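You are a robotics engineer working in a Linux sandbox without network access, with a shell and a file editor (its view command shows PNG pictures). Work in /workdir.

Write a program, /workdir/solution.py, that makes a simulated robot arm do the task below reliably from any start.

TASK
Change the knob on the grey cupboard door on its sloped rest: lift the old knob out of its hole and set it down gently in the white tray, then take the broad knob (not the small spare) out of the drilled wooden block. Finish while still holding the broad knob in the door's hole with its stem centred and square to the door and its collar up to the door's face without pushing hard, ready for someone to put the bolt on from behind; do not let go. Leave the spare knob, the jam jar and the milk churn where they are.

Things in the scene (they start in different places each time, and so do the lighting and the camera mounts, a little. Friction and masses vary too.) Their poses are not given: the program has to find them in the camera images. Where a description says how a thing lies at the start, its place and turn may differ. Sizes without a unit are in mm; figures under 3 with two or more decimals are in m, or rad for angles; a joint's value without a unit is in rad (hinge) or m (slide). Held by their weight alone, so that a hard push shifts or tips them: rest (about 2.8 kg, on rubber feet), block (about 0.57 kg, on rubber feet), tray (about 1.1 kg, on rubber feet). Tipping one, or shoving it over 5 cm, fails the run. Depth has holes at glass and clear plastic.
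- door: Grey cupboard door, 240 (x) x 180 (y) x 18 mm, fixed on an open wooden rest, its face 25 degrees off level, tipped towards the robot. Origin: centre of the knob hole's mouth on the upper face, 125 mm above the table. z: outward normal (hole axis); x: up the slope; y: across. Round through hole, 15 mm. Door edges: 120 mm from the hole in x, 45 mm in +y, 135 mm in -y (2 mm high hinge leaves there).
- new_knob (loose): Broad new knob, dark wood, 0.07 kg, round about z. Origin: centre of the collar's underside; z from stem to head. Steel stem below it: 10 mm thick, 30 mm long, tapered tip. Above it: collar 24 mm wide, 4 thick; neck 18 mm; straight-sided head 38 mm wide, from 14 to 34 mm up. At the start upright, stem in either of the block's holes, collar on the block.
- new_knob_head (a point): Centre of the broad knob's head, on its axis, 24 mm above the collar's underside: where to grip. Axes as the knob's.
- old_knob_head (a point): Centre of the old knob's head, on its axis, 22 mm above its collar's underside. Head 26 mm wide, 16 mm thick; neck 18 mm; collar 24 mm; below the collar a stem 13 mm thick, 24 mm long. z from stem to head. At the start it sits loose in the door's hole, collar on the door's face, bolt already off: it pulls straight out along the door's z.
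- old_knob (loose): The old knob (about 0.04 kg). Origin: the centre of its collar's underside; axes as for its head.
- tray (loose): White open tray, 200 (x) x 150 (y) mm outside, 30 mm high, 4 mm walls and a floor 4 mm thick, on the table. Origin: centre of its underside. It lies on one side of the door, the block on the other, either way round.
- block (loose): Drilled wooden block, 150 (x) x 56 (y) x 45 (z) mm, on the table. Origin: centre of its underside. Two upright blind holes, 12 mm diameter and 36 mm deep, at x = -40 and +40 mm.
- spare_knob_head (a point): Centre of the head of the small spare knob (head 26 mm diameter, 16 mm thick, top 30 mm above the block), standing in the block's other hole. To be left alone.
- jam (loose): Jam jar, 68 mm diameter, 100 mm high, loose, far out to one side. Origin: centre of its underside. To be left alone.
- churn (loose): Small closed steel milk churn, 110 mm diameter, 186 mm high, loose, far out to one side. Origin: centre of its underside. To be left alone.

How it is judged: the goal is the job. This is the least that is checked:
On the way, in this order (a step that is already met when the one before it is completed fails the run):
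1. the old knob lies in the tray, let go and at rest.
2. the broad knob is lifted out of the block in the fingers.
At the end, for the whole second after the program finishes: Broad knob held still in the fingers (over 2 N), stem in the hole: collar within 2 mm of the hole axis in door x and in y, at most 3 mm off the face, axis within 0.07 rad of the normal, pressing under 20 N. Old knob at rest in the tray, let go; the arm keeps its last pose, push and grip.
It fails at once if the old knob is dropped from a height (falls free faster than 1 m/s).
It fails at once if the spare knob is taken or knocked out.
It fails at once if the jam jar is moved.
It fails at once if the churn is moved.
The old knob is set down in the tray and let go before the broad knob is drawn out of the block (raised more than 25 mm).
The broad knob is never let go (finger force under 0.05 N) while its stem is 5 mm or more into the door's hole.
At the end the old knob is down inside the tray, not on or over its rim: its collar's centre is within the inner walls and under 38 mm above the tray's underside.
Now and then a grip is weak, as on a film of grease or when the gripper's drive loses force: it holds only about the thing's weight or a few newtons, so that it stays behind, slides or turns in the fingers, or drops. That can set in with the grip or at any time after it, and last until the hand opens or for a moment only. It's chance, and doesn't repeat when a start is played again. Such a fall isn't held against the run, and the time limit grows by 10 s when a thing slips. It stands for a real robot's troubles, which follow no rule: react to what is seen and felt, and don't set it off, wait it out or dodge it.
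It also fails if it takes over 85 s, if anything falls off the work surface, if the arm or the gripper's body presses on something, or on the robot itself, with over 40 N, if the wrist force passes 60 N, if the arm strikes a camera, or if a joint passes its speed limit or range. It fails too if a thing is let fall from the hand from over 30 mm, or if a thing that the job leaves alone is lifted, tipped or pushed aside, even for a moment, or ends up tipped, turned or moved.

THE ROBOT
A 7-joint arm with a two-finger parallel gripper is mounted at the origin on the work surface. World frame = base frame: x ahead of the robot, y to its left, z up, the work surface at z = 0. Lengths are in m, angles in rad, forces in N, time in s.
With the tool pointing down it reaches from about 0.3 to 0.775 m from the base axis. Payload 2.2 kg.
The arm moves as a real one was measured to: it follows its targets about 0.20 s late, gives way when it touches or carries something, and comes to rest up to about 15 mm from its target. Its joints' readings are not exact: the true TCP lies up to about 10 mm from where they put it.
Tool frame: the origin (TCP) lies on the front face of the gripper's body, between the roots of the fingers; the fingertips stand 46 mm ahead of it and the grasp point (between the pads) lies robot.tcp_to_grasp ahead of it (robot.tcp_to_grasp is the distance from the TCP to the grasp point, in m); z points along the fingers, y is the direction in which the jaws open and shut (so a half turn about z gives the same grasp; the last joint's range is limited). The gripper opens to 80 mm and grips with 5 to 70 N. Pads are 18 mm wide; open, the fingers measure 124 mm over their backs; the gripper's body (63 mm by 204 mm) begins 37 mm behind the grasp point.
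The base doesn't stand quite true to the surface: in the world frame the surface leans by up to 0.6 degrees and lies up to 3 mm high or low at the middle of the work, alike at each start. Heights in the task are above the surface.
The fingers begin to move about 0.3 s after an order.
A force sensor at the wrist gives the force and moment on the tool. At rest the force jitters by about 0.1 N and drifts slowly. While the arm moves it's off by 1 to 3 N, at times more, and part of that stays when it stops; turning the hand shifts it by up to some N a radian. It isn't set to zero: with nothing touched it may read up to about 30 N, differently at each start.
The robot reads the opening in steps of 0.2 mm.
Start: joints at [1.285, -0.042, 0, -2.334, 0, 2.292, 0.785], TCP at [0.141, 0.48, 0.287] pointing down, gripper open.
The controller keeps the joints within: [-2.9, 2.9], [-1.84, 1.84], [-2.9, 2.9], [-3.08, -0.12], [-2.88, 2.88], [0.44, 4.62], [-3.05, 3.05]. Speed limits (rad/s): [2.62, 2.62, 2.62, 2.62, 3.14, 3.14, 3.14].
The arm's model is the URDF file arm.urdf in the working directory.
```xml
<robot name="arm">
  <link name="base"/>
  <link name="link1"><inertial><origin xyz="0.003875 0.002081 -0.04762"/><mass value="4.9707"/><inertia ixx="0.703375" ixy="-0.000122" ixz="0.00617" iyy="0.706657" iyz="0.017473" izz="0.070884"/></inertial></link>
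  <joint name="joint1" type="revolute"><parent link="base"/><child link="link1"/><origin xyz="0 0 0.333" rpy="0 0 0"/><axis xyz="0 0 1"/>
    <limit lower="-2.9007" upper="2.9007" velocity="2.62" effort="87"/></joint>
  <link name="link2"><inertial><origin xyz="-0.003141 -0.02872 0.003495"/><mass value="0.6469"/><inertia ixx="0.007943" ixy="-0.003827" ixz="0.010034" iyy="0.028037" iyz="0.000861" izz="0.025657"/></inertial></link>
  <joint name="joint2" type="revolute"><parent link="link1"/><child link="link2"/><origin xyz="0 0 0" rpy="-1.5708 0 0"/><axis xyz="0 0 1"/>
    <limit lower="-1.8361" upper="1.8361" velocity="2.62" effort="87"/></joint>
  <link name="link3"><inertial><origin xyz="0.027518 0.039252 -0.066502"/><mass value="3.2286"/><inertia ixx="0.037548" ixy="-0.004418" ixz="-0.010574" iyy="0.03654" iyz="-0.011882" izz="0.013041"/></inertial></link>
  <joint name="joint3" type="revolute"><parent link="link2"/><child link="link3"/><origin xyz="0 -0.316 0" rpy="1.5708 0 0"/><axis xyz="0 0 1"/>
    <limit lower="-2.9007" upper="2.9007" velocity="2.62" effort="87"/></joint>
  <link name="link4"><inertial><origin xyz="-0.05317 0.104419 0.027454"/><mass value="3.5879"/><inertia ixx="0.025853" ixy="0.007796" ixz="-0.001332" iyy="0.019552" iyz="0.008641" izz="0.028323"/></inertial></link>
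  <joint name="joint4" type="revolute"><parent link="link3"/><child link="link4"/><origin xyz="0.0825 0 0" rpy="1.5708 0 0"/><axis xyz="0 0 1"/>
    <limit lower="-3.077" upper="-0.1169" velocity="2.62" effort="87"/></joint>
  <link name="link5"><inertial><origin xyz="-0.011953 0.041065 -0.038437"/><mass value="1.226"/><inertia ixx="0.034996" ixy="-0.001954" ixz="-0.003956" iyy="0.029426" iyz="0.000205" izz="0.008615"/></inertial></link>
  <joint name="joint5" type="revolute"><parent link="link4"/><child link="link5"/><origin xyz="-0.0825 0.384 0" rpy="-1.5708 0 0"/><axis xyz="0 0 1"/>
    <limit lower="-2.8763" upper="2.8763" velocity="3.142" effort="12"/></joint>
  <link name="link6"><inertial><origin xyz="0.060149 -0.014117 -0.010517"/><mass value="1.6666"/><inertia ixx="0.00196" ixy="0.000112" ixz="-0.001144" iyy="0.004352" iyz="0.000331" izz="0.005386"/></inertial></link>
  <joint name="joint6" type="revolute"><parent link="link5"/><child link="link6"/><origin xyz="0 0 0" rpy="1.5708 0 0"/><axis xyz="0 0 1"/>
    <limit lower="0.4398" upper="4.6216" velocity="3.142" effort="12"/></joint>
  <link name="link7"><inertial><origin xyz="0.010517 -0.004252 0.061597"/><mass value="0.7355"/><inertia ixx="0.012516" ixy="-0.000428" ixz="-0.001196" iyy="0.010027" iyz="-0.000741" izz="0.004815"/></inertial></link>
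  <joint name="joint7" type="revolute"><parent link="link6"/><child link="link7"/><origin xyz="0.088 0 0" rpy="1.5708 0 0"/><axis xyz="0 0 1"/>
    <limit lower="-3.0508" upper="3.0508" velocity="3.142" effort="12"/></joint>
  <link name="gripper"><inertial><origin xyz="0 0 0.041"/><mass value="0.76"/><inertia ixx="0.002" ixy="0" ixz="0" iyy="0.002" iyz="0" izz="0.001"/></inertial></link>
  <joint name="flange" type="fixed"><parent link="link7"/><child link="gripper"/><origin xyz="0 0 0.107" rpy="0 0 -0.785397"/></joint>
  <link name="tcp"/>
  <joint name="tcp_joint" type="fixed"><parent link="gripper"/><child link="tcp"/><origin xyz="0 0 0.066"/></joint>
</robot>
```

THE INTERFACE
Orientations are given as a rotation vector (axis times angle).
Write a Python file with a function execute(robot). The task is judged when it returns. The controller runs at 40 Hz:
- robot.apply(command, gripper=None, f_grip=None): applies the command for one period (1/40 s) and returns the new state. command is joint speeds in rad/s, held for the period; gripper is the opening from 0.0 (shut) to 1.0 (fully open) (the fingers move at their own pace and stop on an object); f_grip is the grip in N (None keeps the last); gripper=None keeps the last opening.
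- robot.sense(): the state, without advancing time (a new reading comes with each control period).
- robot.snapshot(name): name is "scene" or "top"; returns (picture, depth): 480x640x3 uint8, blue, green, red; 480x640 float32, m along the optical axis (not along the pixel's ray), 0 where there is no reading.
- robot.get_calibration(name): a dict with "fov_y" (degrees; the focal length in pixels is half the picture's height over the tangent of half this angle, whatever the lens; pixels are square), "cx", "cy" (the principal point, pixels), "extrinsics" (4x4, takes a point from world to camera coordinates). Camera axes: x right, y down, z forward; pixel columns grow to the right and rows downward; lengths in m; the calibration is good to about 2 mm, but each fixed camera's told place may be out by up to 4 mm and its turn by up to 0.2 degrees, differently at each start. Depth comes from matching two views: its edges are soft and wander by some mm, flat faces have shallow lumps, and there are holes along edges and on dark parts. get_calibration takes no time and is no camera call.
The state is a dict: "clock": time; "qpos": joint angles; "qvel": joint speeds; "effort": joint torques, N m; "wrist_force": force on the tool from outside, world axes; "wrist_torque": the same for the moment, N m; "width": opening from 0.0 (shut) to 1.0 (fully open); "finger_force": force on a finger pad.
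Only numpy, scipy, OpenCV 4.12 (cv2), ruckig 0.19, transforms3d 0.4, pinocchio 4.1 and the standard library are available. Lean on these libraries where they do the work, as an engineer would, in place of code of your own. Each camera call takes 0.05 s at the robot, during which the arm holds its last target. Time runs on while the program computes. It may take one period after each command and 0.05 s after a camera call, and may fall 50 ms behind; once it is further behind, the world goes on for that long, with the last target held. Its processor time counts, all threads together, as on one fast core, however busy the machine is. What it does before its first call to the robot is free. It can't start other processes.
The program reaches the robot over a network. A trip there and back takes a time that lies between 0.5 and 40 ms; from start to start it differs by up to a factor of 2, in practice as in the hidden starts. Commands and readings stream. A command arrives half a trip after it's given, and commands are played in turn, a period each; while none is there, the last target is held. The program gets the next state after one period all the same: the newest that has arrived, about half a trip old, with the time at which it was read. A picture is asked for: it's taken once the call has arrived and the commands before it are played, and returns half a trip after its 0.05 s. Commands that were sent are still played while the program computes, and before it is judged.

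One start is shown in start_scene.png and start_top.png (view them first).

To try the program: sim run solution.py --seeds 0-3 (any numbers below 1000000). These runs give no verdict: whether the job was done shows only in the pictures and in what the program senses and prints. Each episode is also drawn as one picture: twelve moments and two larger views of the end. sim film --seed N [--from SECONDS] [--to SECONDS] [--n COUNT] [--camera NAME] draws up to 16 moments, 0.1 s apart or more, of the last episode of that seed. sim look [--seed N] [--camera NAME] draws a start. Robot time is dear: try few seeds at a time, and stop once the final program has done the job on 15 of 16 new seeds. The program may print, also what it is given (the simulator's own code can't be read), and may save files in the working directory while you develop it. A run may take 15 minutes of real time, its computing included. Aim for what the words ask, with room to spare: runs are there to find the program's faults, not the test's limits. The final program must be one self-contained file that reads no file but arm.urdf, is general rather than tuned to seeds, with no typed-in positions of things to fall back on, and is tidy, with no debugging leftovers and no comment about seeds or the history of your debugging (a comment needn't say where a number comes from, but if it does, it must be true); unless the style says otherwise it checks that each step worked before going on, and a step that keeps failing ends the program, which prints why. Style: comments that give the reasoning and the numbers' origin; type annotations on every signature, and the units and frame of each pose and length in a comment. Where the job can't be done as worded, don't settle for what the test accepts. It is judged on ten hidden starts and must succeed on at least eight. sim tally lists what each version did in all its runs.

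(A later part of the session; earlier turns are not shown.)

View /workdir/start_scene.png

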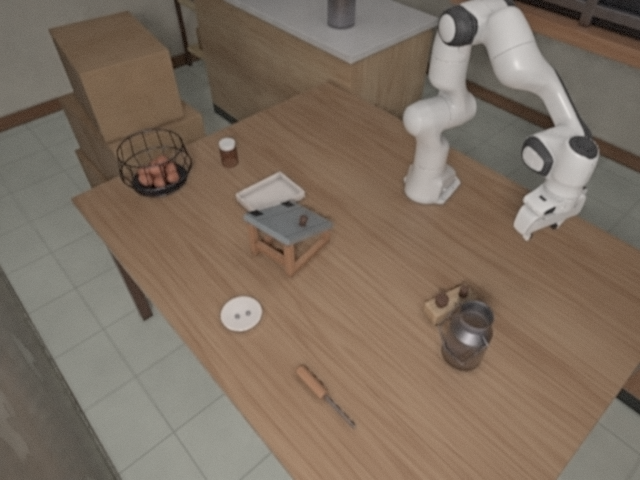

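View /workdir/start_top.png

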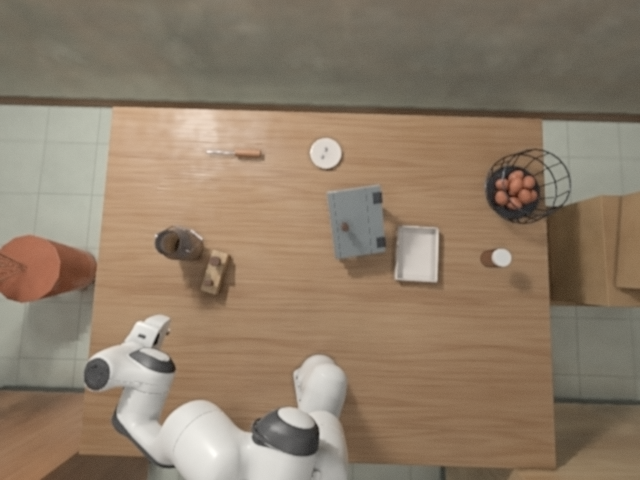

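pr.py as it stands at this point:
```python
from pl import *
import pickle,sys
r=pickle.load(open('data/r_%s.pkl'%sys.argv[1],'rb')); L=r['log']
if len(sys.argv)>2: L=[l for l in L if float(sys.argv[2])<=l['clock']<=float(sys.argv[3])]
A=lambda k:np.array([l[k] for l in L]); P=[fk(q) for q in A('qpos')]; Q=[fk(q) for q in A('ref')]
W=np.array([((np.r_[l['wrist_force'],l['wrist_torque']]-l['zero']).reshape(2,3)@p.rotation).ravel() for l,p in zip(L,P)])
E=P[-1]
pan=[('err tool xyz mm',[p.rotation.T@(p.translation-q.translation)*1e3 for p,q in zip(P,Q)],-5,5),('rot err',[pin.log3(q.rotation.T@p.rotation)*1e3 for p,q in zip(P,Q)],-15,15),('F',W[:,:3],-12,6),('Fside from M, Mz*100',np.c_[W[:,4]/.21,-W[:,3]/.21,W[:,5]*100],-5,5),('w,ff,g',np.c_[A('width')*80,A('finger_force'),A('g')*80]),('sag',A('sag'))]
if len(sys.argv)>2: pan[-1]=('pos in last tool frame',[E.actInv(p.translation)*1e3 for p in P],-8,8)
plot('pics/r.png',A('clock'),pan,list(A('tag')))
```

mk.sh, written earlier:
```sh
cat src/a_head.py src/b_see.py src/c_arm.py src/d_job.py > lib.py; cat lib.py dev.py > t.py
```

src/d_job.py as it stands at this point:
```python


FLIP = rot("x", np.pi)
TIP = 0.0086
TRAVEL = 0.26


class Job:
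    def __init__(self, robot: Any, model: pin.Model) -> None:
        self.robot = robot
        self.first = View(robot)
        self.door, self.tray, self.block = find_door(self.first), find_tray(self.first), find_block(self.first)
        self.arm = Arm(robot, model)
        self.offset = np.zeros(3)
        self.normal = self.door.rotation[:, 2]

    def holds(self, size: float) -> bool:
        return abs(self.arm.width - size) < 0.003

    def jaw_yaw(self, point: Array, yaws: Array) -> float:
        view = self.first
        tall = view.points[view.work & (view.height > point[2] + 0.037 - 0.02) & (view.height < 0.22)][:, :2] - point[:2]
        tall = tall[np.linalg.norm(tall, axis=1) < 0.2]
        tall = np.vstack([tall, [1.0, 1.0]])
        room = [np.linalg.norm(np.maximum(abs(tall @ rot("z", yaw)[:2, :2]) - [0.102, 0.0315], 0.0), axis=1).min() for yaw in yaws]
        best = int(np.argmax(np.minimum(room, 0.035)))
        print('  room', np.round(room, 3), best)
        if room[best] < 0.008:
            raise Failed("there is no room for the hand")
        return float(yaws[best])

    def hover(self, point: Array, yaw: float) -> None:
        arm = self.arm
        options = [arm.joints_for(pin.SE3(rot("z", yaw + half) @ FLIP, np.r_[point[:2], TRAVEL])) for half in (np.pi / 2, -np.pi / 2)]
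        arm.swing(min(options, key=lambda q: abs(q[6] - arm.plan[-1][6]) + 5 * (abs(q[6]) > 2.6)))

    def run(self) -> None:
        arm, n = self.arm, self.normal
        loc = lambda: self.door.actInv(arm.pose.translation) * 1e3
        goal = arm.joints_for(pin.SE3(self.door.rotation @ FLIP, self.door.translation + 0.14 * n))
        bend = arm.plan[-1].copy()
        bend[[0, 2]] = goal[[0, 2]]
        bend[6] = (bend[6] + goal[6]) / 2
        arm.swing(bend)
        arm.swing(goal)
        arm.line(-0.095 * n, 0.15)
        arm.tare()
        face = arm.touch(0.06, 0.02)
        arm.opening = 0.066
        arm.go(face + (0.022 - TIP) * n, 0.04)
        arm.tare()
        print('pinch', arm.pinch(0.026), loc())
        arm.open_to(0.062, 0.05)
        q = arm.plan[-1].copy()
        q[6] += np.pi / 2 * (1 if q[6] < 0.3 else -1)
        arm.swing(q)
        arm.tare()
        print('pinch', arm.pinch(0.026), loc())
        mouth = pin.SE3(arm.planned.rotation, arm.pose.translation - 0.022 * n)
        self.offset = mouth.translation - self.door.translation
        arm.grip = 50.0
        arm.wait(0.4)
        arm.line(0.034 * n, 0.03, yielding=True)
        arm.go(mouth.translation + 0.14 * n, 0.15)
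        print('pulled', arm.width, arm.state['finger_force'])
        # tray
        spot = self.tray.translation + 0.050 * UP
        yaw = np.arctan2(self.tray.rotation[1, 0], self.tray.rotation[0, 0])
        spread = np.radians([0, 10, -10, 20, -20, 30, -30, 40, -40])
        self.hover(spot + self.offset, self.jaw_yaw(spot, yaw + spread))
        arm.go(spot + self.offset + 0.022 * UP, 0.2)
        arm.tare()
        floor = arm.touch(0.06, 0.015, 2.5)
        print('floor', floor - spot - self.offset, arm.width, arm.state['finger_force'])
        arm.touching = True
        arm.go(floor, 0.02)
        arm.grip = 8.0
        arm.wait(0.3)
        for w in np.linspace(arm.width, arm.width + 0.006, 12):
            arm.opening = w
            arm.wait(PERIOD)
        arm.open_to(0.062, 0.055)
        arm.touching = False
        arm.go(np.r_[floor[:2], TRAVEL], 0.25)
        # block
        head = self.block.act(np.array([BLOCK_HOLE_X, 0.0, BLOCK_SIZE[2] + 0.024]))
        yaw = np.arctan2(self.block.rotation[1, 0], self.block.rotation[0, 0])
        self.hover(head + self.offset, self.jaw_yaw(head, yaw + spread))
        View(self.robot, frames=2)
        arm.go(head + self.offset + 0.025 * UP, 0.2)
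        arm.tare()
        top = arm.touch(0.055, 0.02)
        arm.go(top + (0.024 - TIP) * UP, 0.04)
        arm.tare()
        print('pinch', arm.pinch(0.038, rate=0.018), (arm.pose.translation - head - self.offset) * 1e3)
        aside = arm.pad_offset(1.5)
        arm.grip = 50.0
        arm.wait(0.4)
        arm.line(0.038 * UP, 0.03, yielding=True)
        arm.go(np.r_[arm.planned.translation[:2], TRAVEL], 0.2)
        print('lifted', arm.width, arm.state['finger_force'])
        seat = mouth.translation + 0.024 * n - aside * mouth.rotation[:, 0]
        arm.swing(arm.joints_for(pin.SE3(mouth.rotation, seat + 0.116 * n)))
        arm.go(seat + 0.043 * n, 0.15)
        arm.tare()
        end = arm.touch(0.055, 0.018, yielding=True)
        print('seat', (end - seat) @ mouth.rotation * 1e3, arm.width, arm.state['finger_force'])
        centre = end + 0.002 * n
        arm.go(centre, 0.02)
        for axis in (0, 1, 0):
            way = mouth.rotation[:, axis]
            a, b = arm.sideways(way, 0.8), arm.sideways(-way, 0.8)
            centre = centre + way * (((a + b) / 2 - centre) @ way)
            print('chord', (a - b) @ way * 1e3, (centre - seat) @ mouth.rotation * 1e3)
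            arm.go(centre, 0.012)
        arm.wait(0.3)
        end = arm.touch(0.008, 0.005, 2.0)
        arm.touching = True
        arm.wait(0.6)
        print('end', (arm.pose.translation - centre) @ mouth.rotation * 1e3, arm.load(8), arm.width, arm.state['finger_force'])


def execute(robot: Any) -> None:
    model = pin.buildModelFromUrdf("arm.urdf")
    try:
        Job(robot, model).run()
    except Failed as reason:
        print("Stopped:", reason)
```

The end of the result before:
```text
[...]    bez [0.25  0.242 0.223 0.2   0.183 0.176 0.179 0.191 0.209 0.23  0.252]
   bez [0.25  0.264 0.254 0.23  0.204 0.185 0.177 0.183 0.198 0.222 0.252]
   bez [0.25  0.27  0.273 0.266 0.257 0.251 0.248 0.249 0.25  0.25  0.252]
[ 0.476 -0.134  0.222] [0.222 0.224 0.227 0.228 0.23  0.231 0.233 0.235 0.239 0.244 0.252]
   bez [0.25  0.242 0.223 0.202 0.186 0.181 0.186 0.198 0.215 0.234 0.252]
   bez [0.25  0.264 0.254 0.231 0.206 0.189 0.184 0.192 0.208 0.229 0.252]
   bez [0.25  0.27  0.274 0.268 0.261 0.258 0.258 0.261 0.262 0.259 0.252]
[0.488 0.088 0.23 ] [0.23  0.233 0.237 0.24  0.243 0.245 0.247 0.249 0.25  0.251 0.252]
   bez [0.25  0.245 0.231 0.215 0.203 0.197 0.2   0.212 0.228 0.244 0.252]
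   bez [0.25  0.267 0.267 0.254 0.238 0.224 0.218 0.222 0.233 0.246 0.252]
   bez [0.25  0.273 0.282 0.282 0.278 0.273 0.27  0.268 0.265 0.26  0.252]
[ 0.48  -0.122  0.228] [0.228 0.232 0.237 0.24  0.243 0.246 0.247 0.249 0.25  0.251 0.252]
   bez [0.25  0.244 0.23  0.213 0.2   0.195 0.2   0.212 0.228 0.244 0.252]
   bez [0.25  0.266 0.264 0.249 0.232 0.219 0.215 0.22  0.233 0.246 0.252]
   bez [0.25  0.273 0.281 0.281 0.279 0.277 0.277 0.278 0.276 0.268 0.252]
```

```bash
cd /workdir; python - <<'E'
s=open('src/d_job.py').read()
s=s.replace('''        arm.swing(bend)
        arm.swing(goal)
''','''        bend[3:6] += [0.5, 0.3 * goal[4], -0.45]
        arm.swing(goal, bend)
''')
open('src/d_job.py','w').write(s)
E
sh mk.sh; rm data/r_*; sim run t.py --seeds 5-8 | grep -v -E '^ +(door|tray|block|knobs) '
```

```text
seed 5: ran (49.65 s, 0.14 s of it while the program computed)
  peaks (forces smoothed over 0.04 s; joint_speed as a share of its limit): {'wrist_N': 11.09, 'joint_speed': 0.57}
  printed:
    pinch 0.025544347826086958 [-0.3649 -0.4815 27.9307]
    pinch 0.025544347826086958 [ 6.379   0.1297 28.0539]
    pulled 0.02493614906832298 49.999814853072166
      room [0.099 0.087 0.083 0.073 0.069 0.059 0.058 0.048 0.054] 0
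    floor [-0.      0.0002  0.0019] 0.02493614906832298 50.003391690552235
      room [1.337 1.325 1.352 1.316 1.368 1.31  1.383 1.308 1.369] 0
    pinch 0.037556273291925464 [-0.1554 -0.1686 -2.3582]
      pad [ 0.65   -0.005  -0.0022] 0.000699033653018052
    lifted 0.0004561490683229814 0.0
    Traceback (most recent call last):
      File "/workdir/t.py", line 523, in execute
        try: _real(p)
             ~~~~~^^^
      File "/workdir/t.py", line 499, in execute
        Job(robot, model).run()
        ~~~~~~~~~~~~~~~~~~~~~^^
      File "/workdir/t.py", line 480, in run
        print('seat', (end - seat) @ mouth.rotation * 1e3, arm.width, arm.state['finger_force'])
                       ~~~~^~~~~~
    TypeError: unsupported operand type(s) for -: 'NoneType' and 'float'
    log 2443
seed 6: ran (58.08 s, 0.22 s of it while the program computed)
  peaks (forces smoothed over 0.04 s; joint_speed as a share of its limit): {'wrist_N': 10.99, 'joint_speed': 0.57}
  printed:
    pinch 0.025544347826086958 [-0.2678 -0.1886 28.5152]
    pinch 0.025544347826086958 [ 5.6862  0.1822 28.6803]
    pulled 0.02493614906832298 49.98087286949158
      room [0.072 0.078 0.06  0.08  0.046 0.077 0.029 0.07  0.014] 0
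    floor [ 0.0001 -0.0001  0.0031] 0.02493614906832298 49.98006921261549
      room [1.327 1.317 1.339 1.311 1.354 1.308 1.37  1.308 1.383] 0
    pinch 0.037556273291925464 [ 2.0963 -0.5783 -2.0057]
      pad [1.0897 0.0256 0.0278] -0.005370650033633998
    lifted 0.0369480745341615 49.87998962402344
    seat [-0.3731  0.0974  0.0723] 0.0369480745341615 49.89647191017866
    chord 5.346344059794595 [-0.9995  0.0974 -1.9277]
    chord 4.952354535632891 [-0.9995 -0.2883 -1.9277]
    chord 5.306937302565942 [-1.0295 -0.2883 -1.9277]
    end [0.1119 0.654  1.903 ] [-0.4607  0.803  -2.4799] 0.0369480745341615 49.883286505937576
    log 0275
seed 7: ran (50.27 s, 0.15 s of it while the program computed)
  peaks (forces smoothed over 0.04 s; joint_speed as a share of its limit): {'wrist_N': 12.97, 'joint_speed': 0.57}
  printed:
    pinch 0.025544347826086958 [ 0.1038  2.0222 29.0965]
    pinch 0.025696397515527953 [ 6.9553  2.6192 29.2132]
    pulled 0.02493614906832298 49.999904707074165
      room [0.103 0.12  0.089 0.135 0.079 0.145 0.075 0.15  0.079] 0
    floor [ 0.     -0.0001 -0.0028] 0.02493614906832298 50.001995489001274
      room [0.117 0.103 0.133 0.093 0.14  0.084 0.123 0.08  0.107] 0
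    pinch 0.037556273291925464 [-0.066   0.3328  0.4329]
      pad [0.7373 0.335  0.001 ] -0.0002889036262156673
    lifted 0.0369480745341615 49.99980390071869
    seat [  0.4468  -0.0417 -28.4043] 0.0369480745341615 50.00054597854614
    Traceback (most recent call last):
      File "/workdir/t.py", line 523, in execute
        try: _real(p)
             ~~~~~^^^
      File "/workdir/t.py", line 499, in execute
        Job(robot, model).run()
        ~~~~~~~~~~~~~~~~~~~~~^^
      File "/workdir/t.py", line 486, in run
        centre = centre + way * (((a + b) / 2 - centre) @ way)
                                   ~~^~~
    TypeError: unsupported operand type(s) for +: 'NoneType' and 'NoneType'
    log 2838
seed 8: ran (55.96 s, 0.2 s of it while the program computed)
  peaks (forces smoothed over 0.04 s; joint_speed as a share of its limit): {'wrist_N': 11.5, 'joint_speed': 0.57}
  printed:
    pinch 0.025544347826086958 [ 0.1314  1.1463 28.4302]
    pinch 0.025544347826086958 [ 3.6844  1.0426 28.6113]
    pulled 0.02493614906832298 49.983862191438675
      room [0.166 0.163 0.163 0.153 0.155 0.138 0.14  0.121 0.123] 0
    floor [-0.      0.0003  0.003 ] 0.02493614906832298 49.997276812791824
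      room [0.15  0.161 0.134 0.164 0.117 0.158 0.104 0.146 0.094] 0
    pinch 0.037556273291925464 [ 1.0516 -0.4908 -0.627 ]
      pad [ 1.1114 -0.0518  0.0235] -0.004447910290257702
    lifted 0.0369480745341615 49.8877889290452
    seat [-0.1987 -0.0159  0.1424] 0.0369480745341615 49.90962825715542
    chord 5.307286897286845 [-1.6865 -0.0159 -1.8576]
    chord 4.915242348118692 [-1.6865 -0.2124 -1.8576]
    chord 5.381339371995245 [-1.6565 -0.2124 -1.8576]
    end [-0.0736  0.0098  1.8645] [-0.2112  0.2872 -1.3812] 0.0369480745341615 49.89190712571144
    log 0346
seed 5 drawn, picture: /workdir/pics/film_15_5.png
seed 6 drawn, picture: /workdir/pics/film_15_6.png
seed 7 drawn, picture: /workdir/pics/film_15_7.png
seed 8 drawn, picture: /workdir/pics/film_15_8.png
4 run
```

```bash
cd /workdir; python pr.py 2443 26 50; cp pics/r.png pics/r1.png; python pr.py 2838 30 52; cp pics/r.png pics/r2.png;  python pr.py 0275 43 60
```

View /workdir/pics/r1.png

View /workdir/pics/r2.png

View /workdir/pics/r.png

View /workdir/pics/film_15_5.png

View /workdir/pics/film_15_7.png

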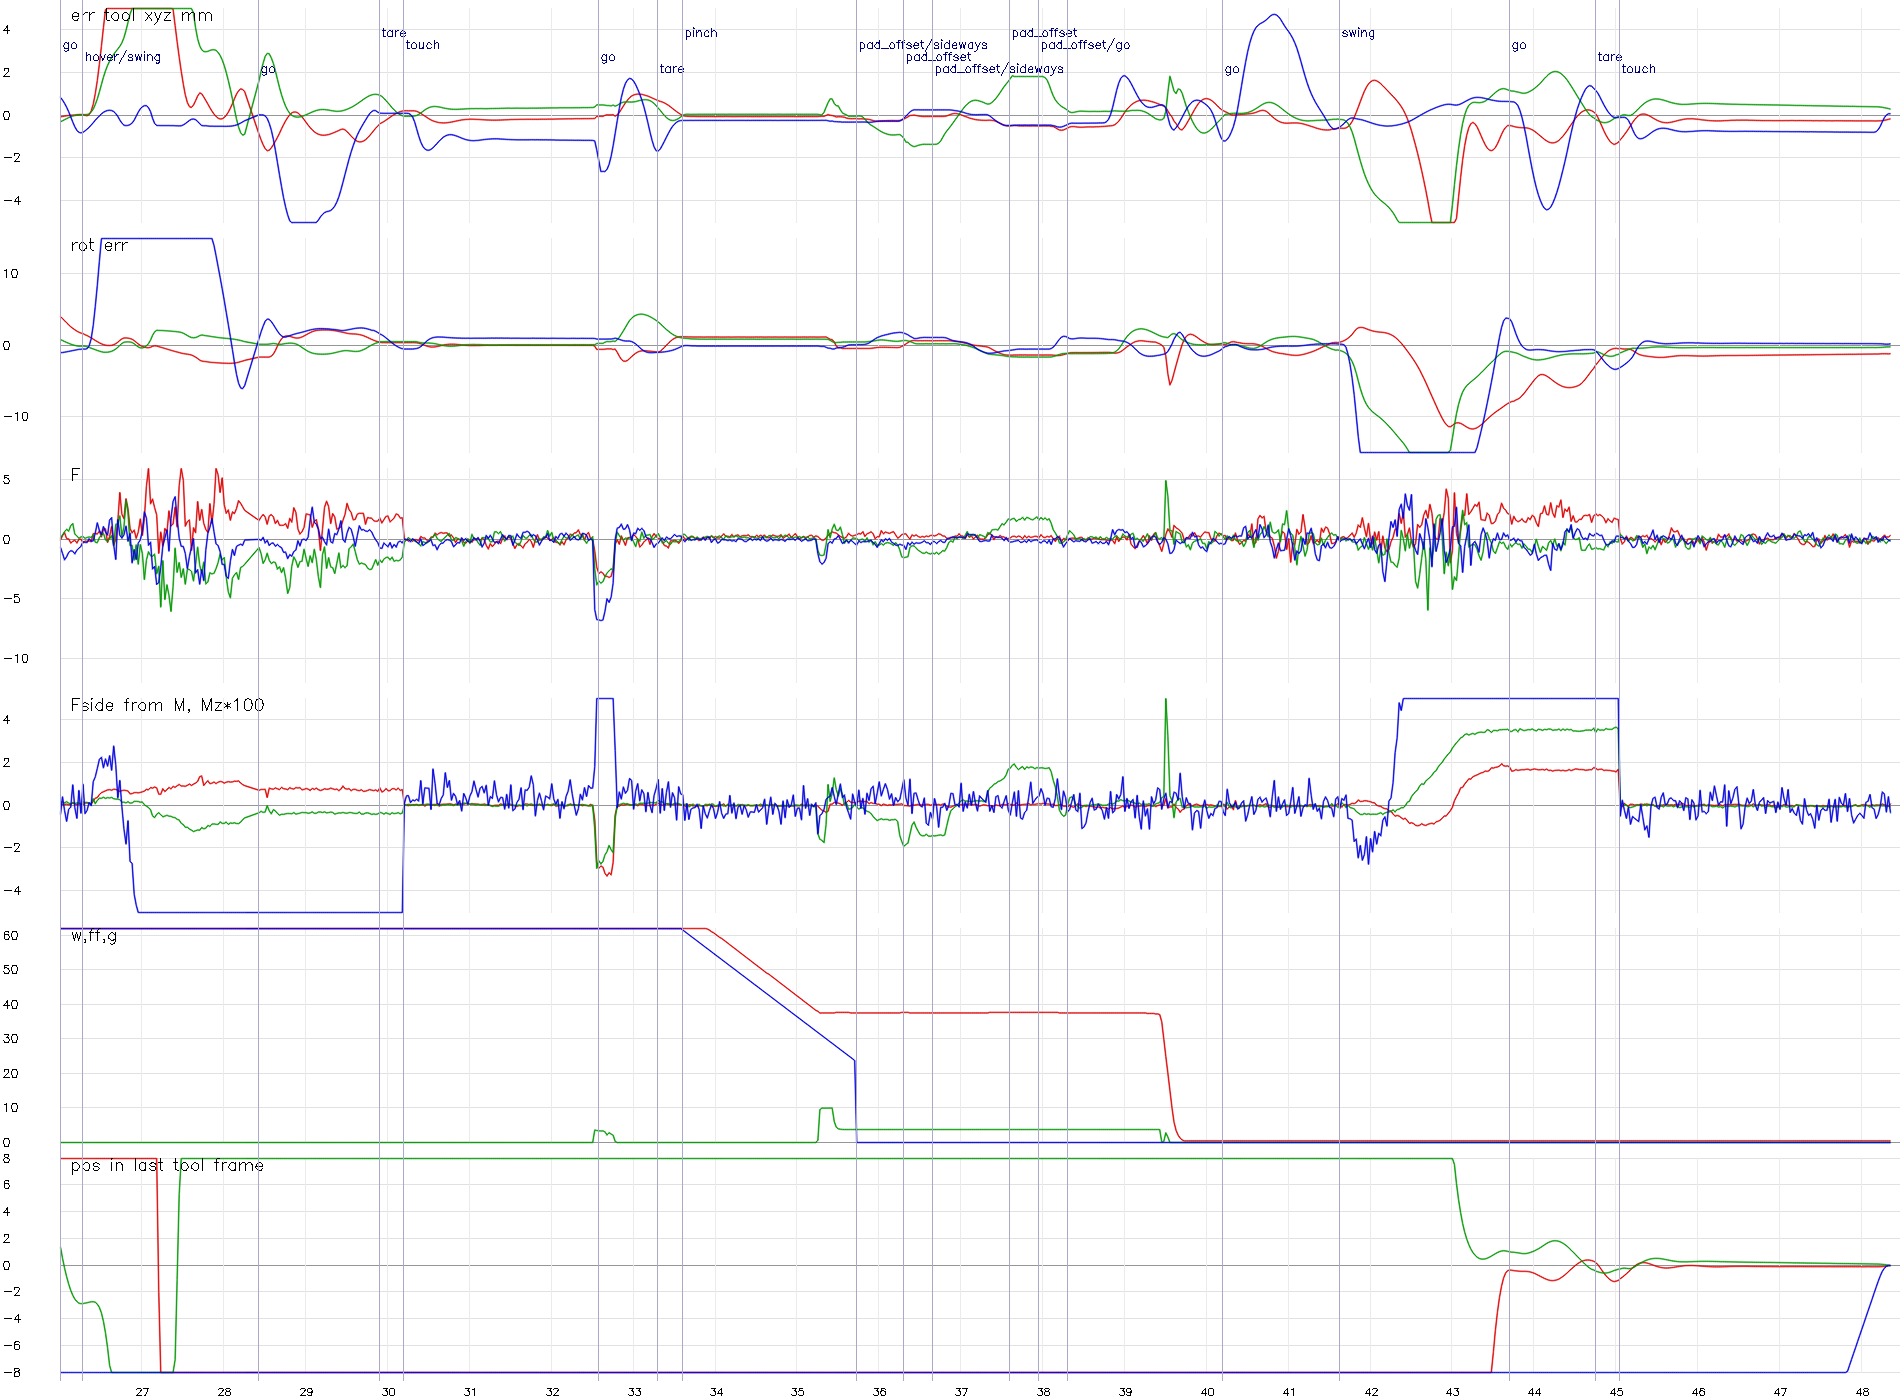

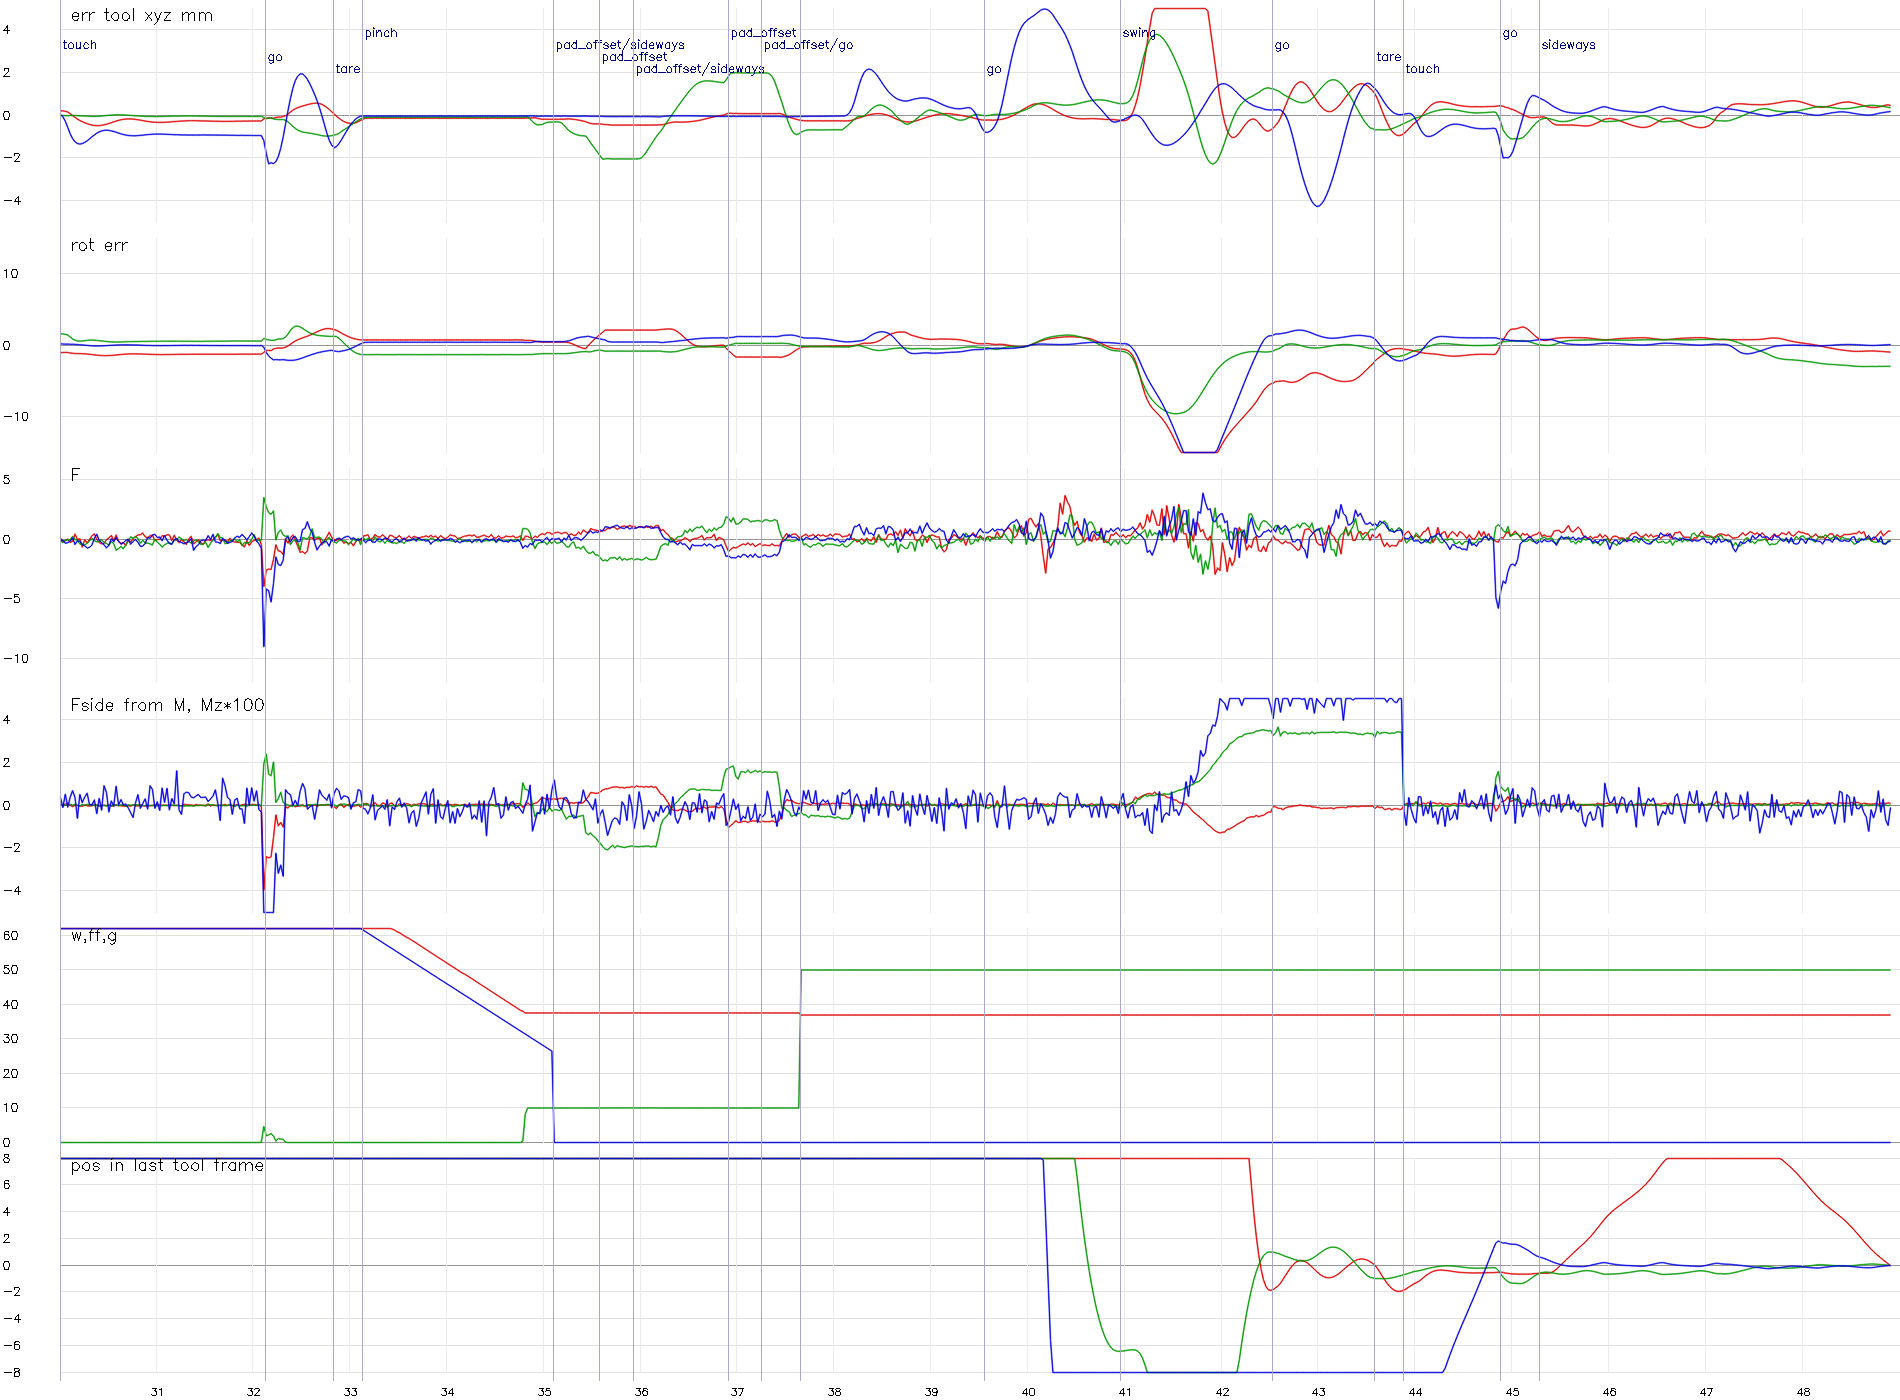

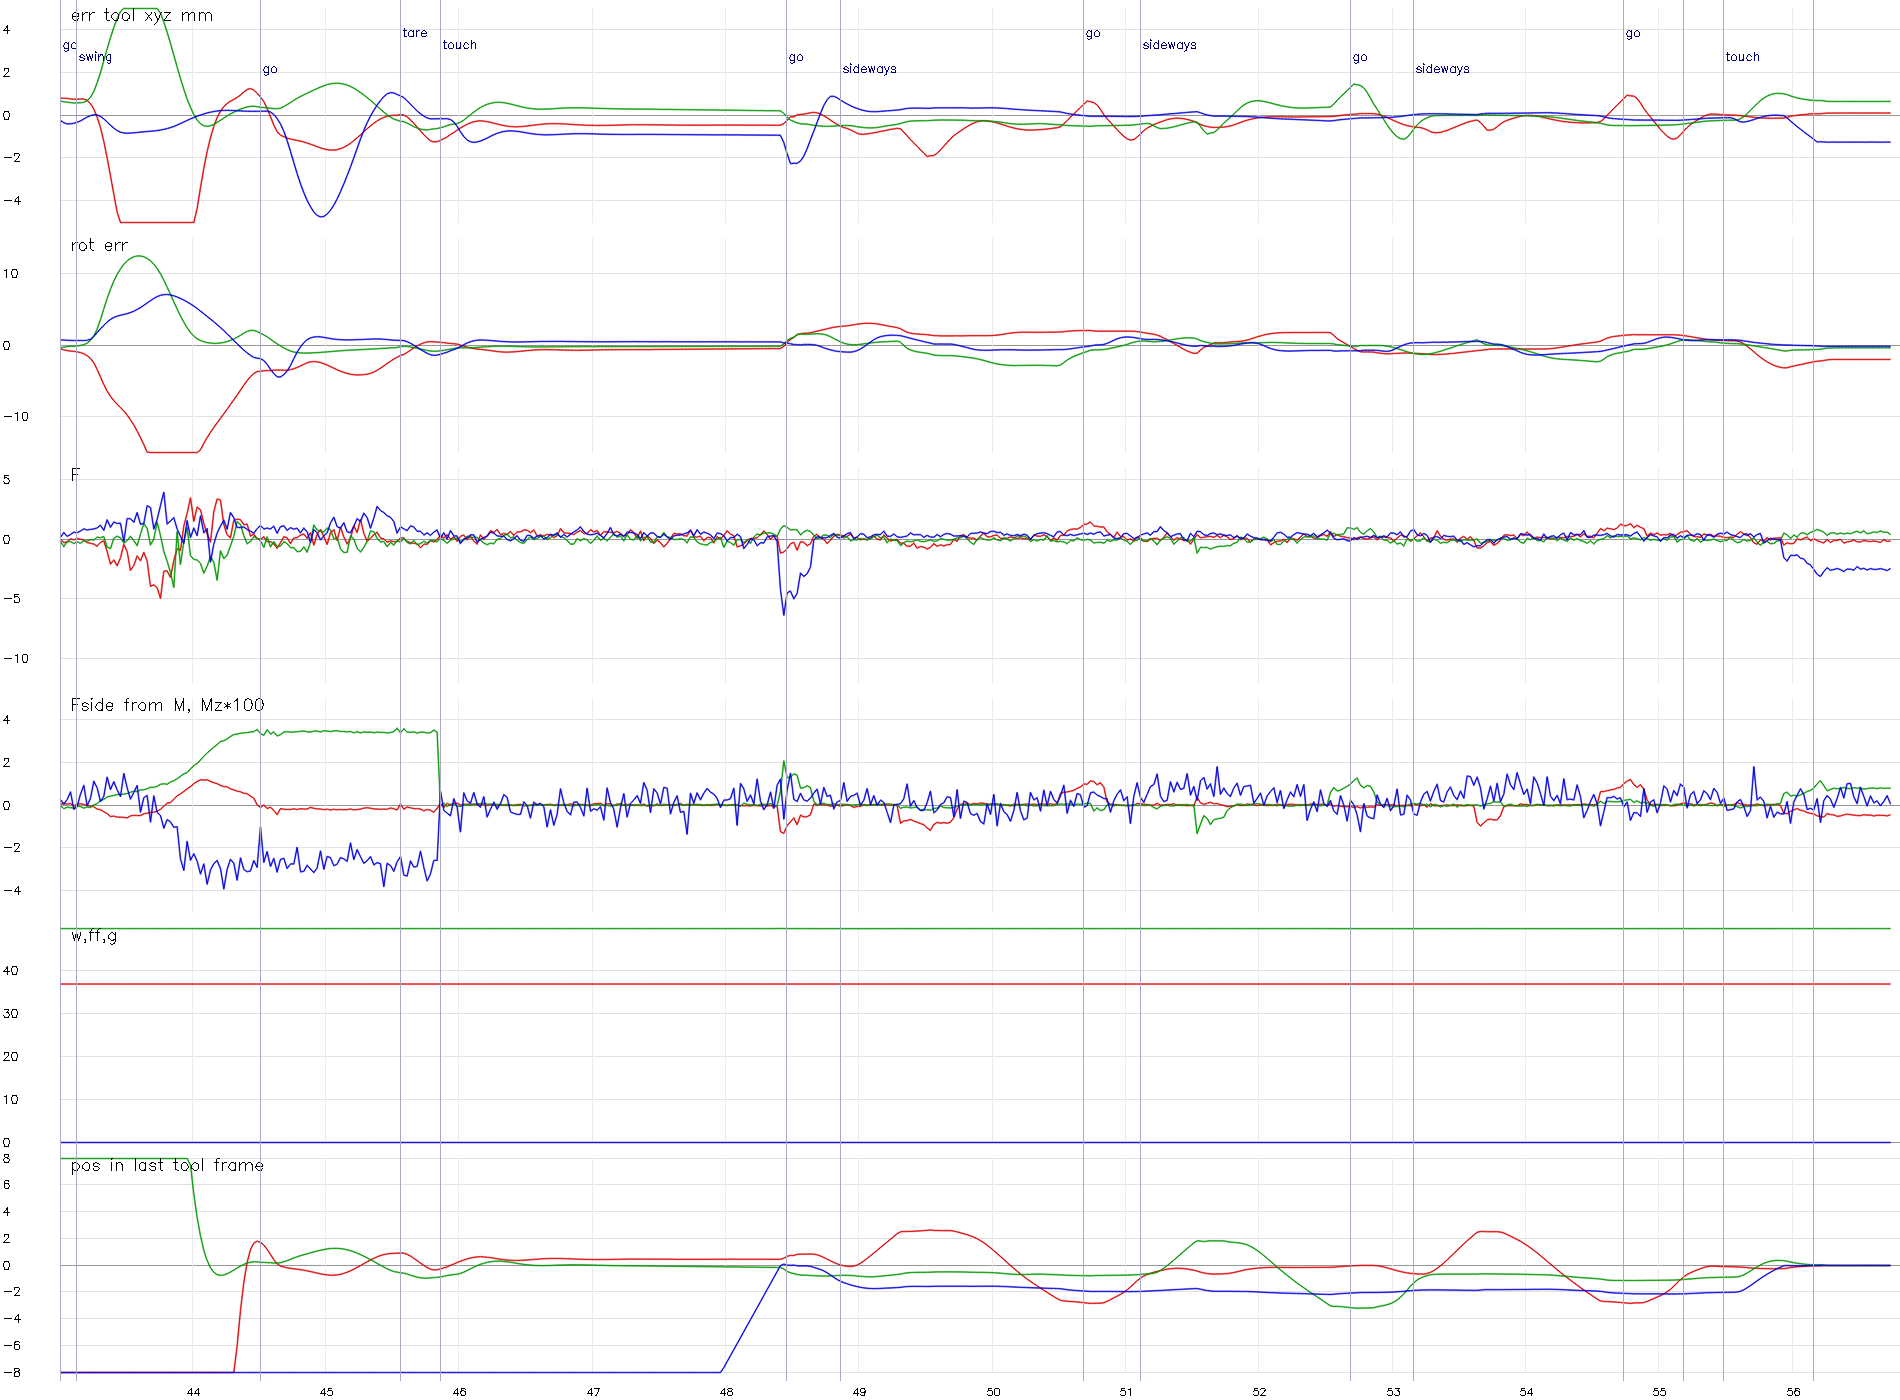

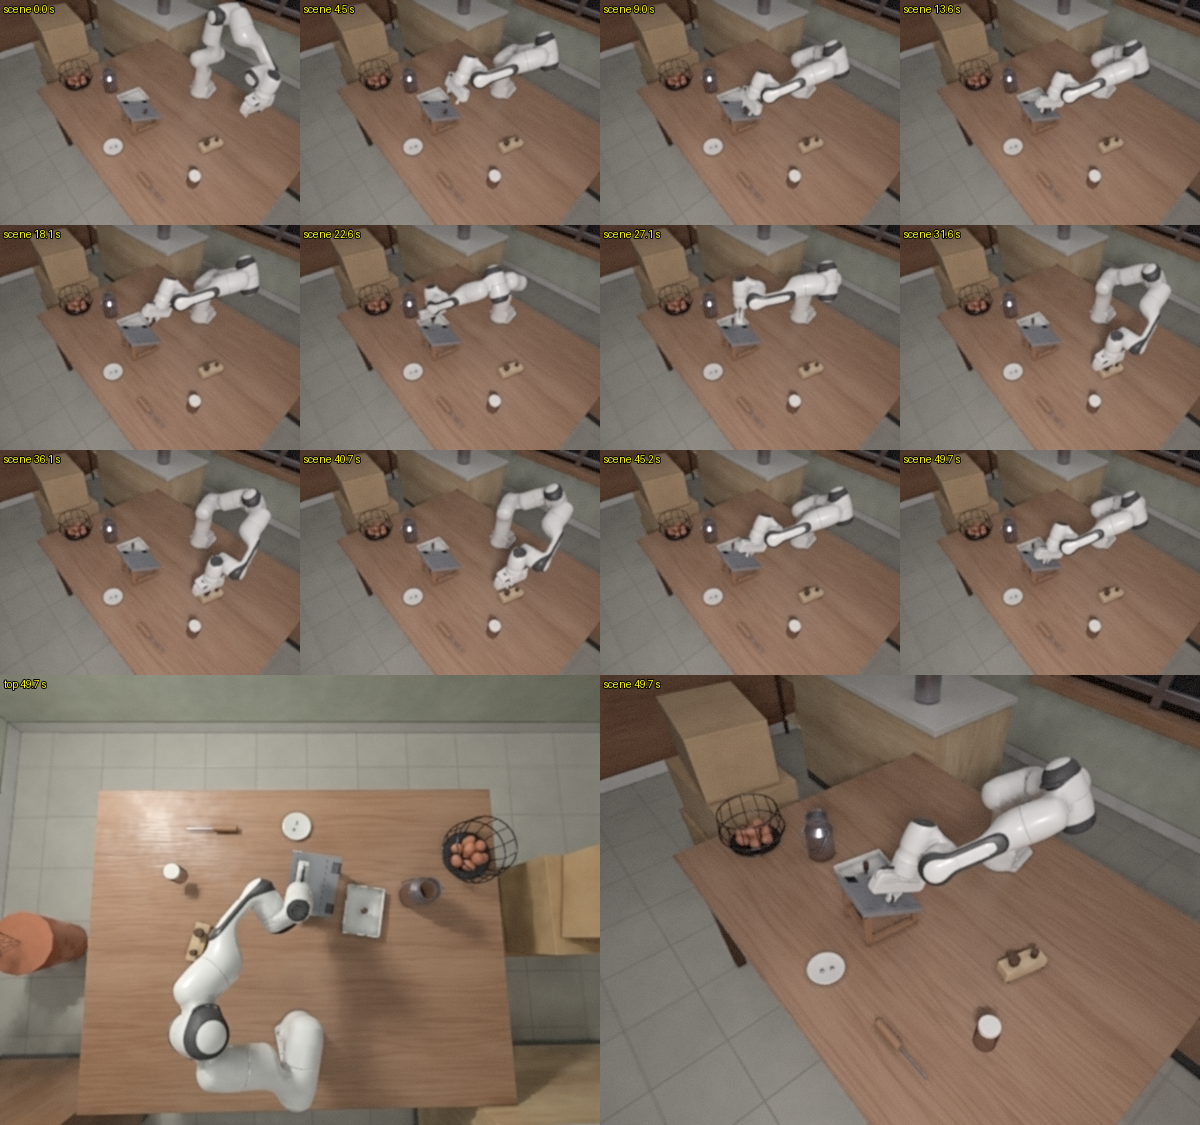

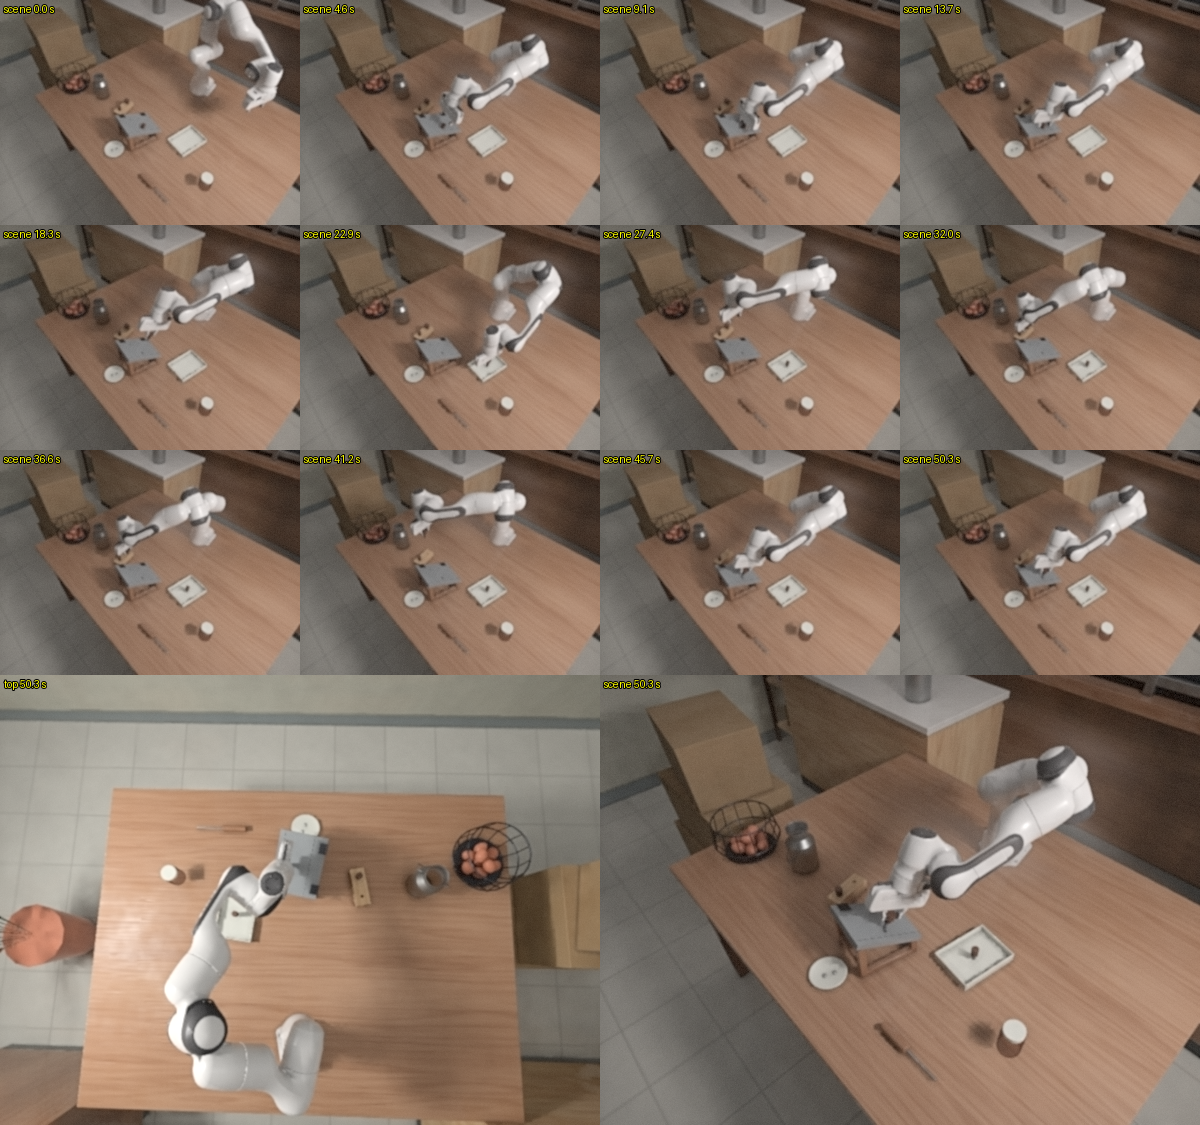

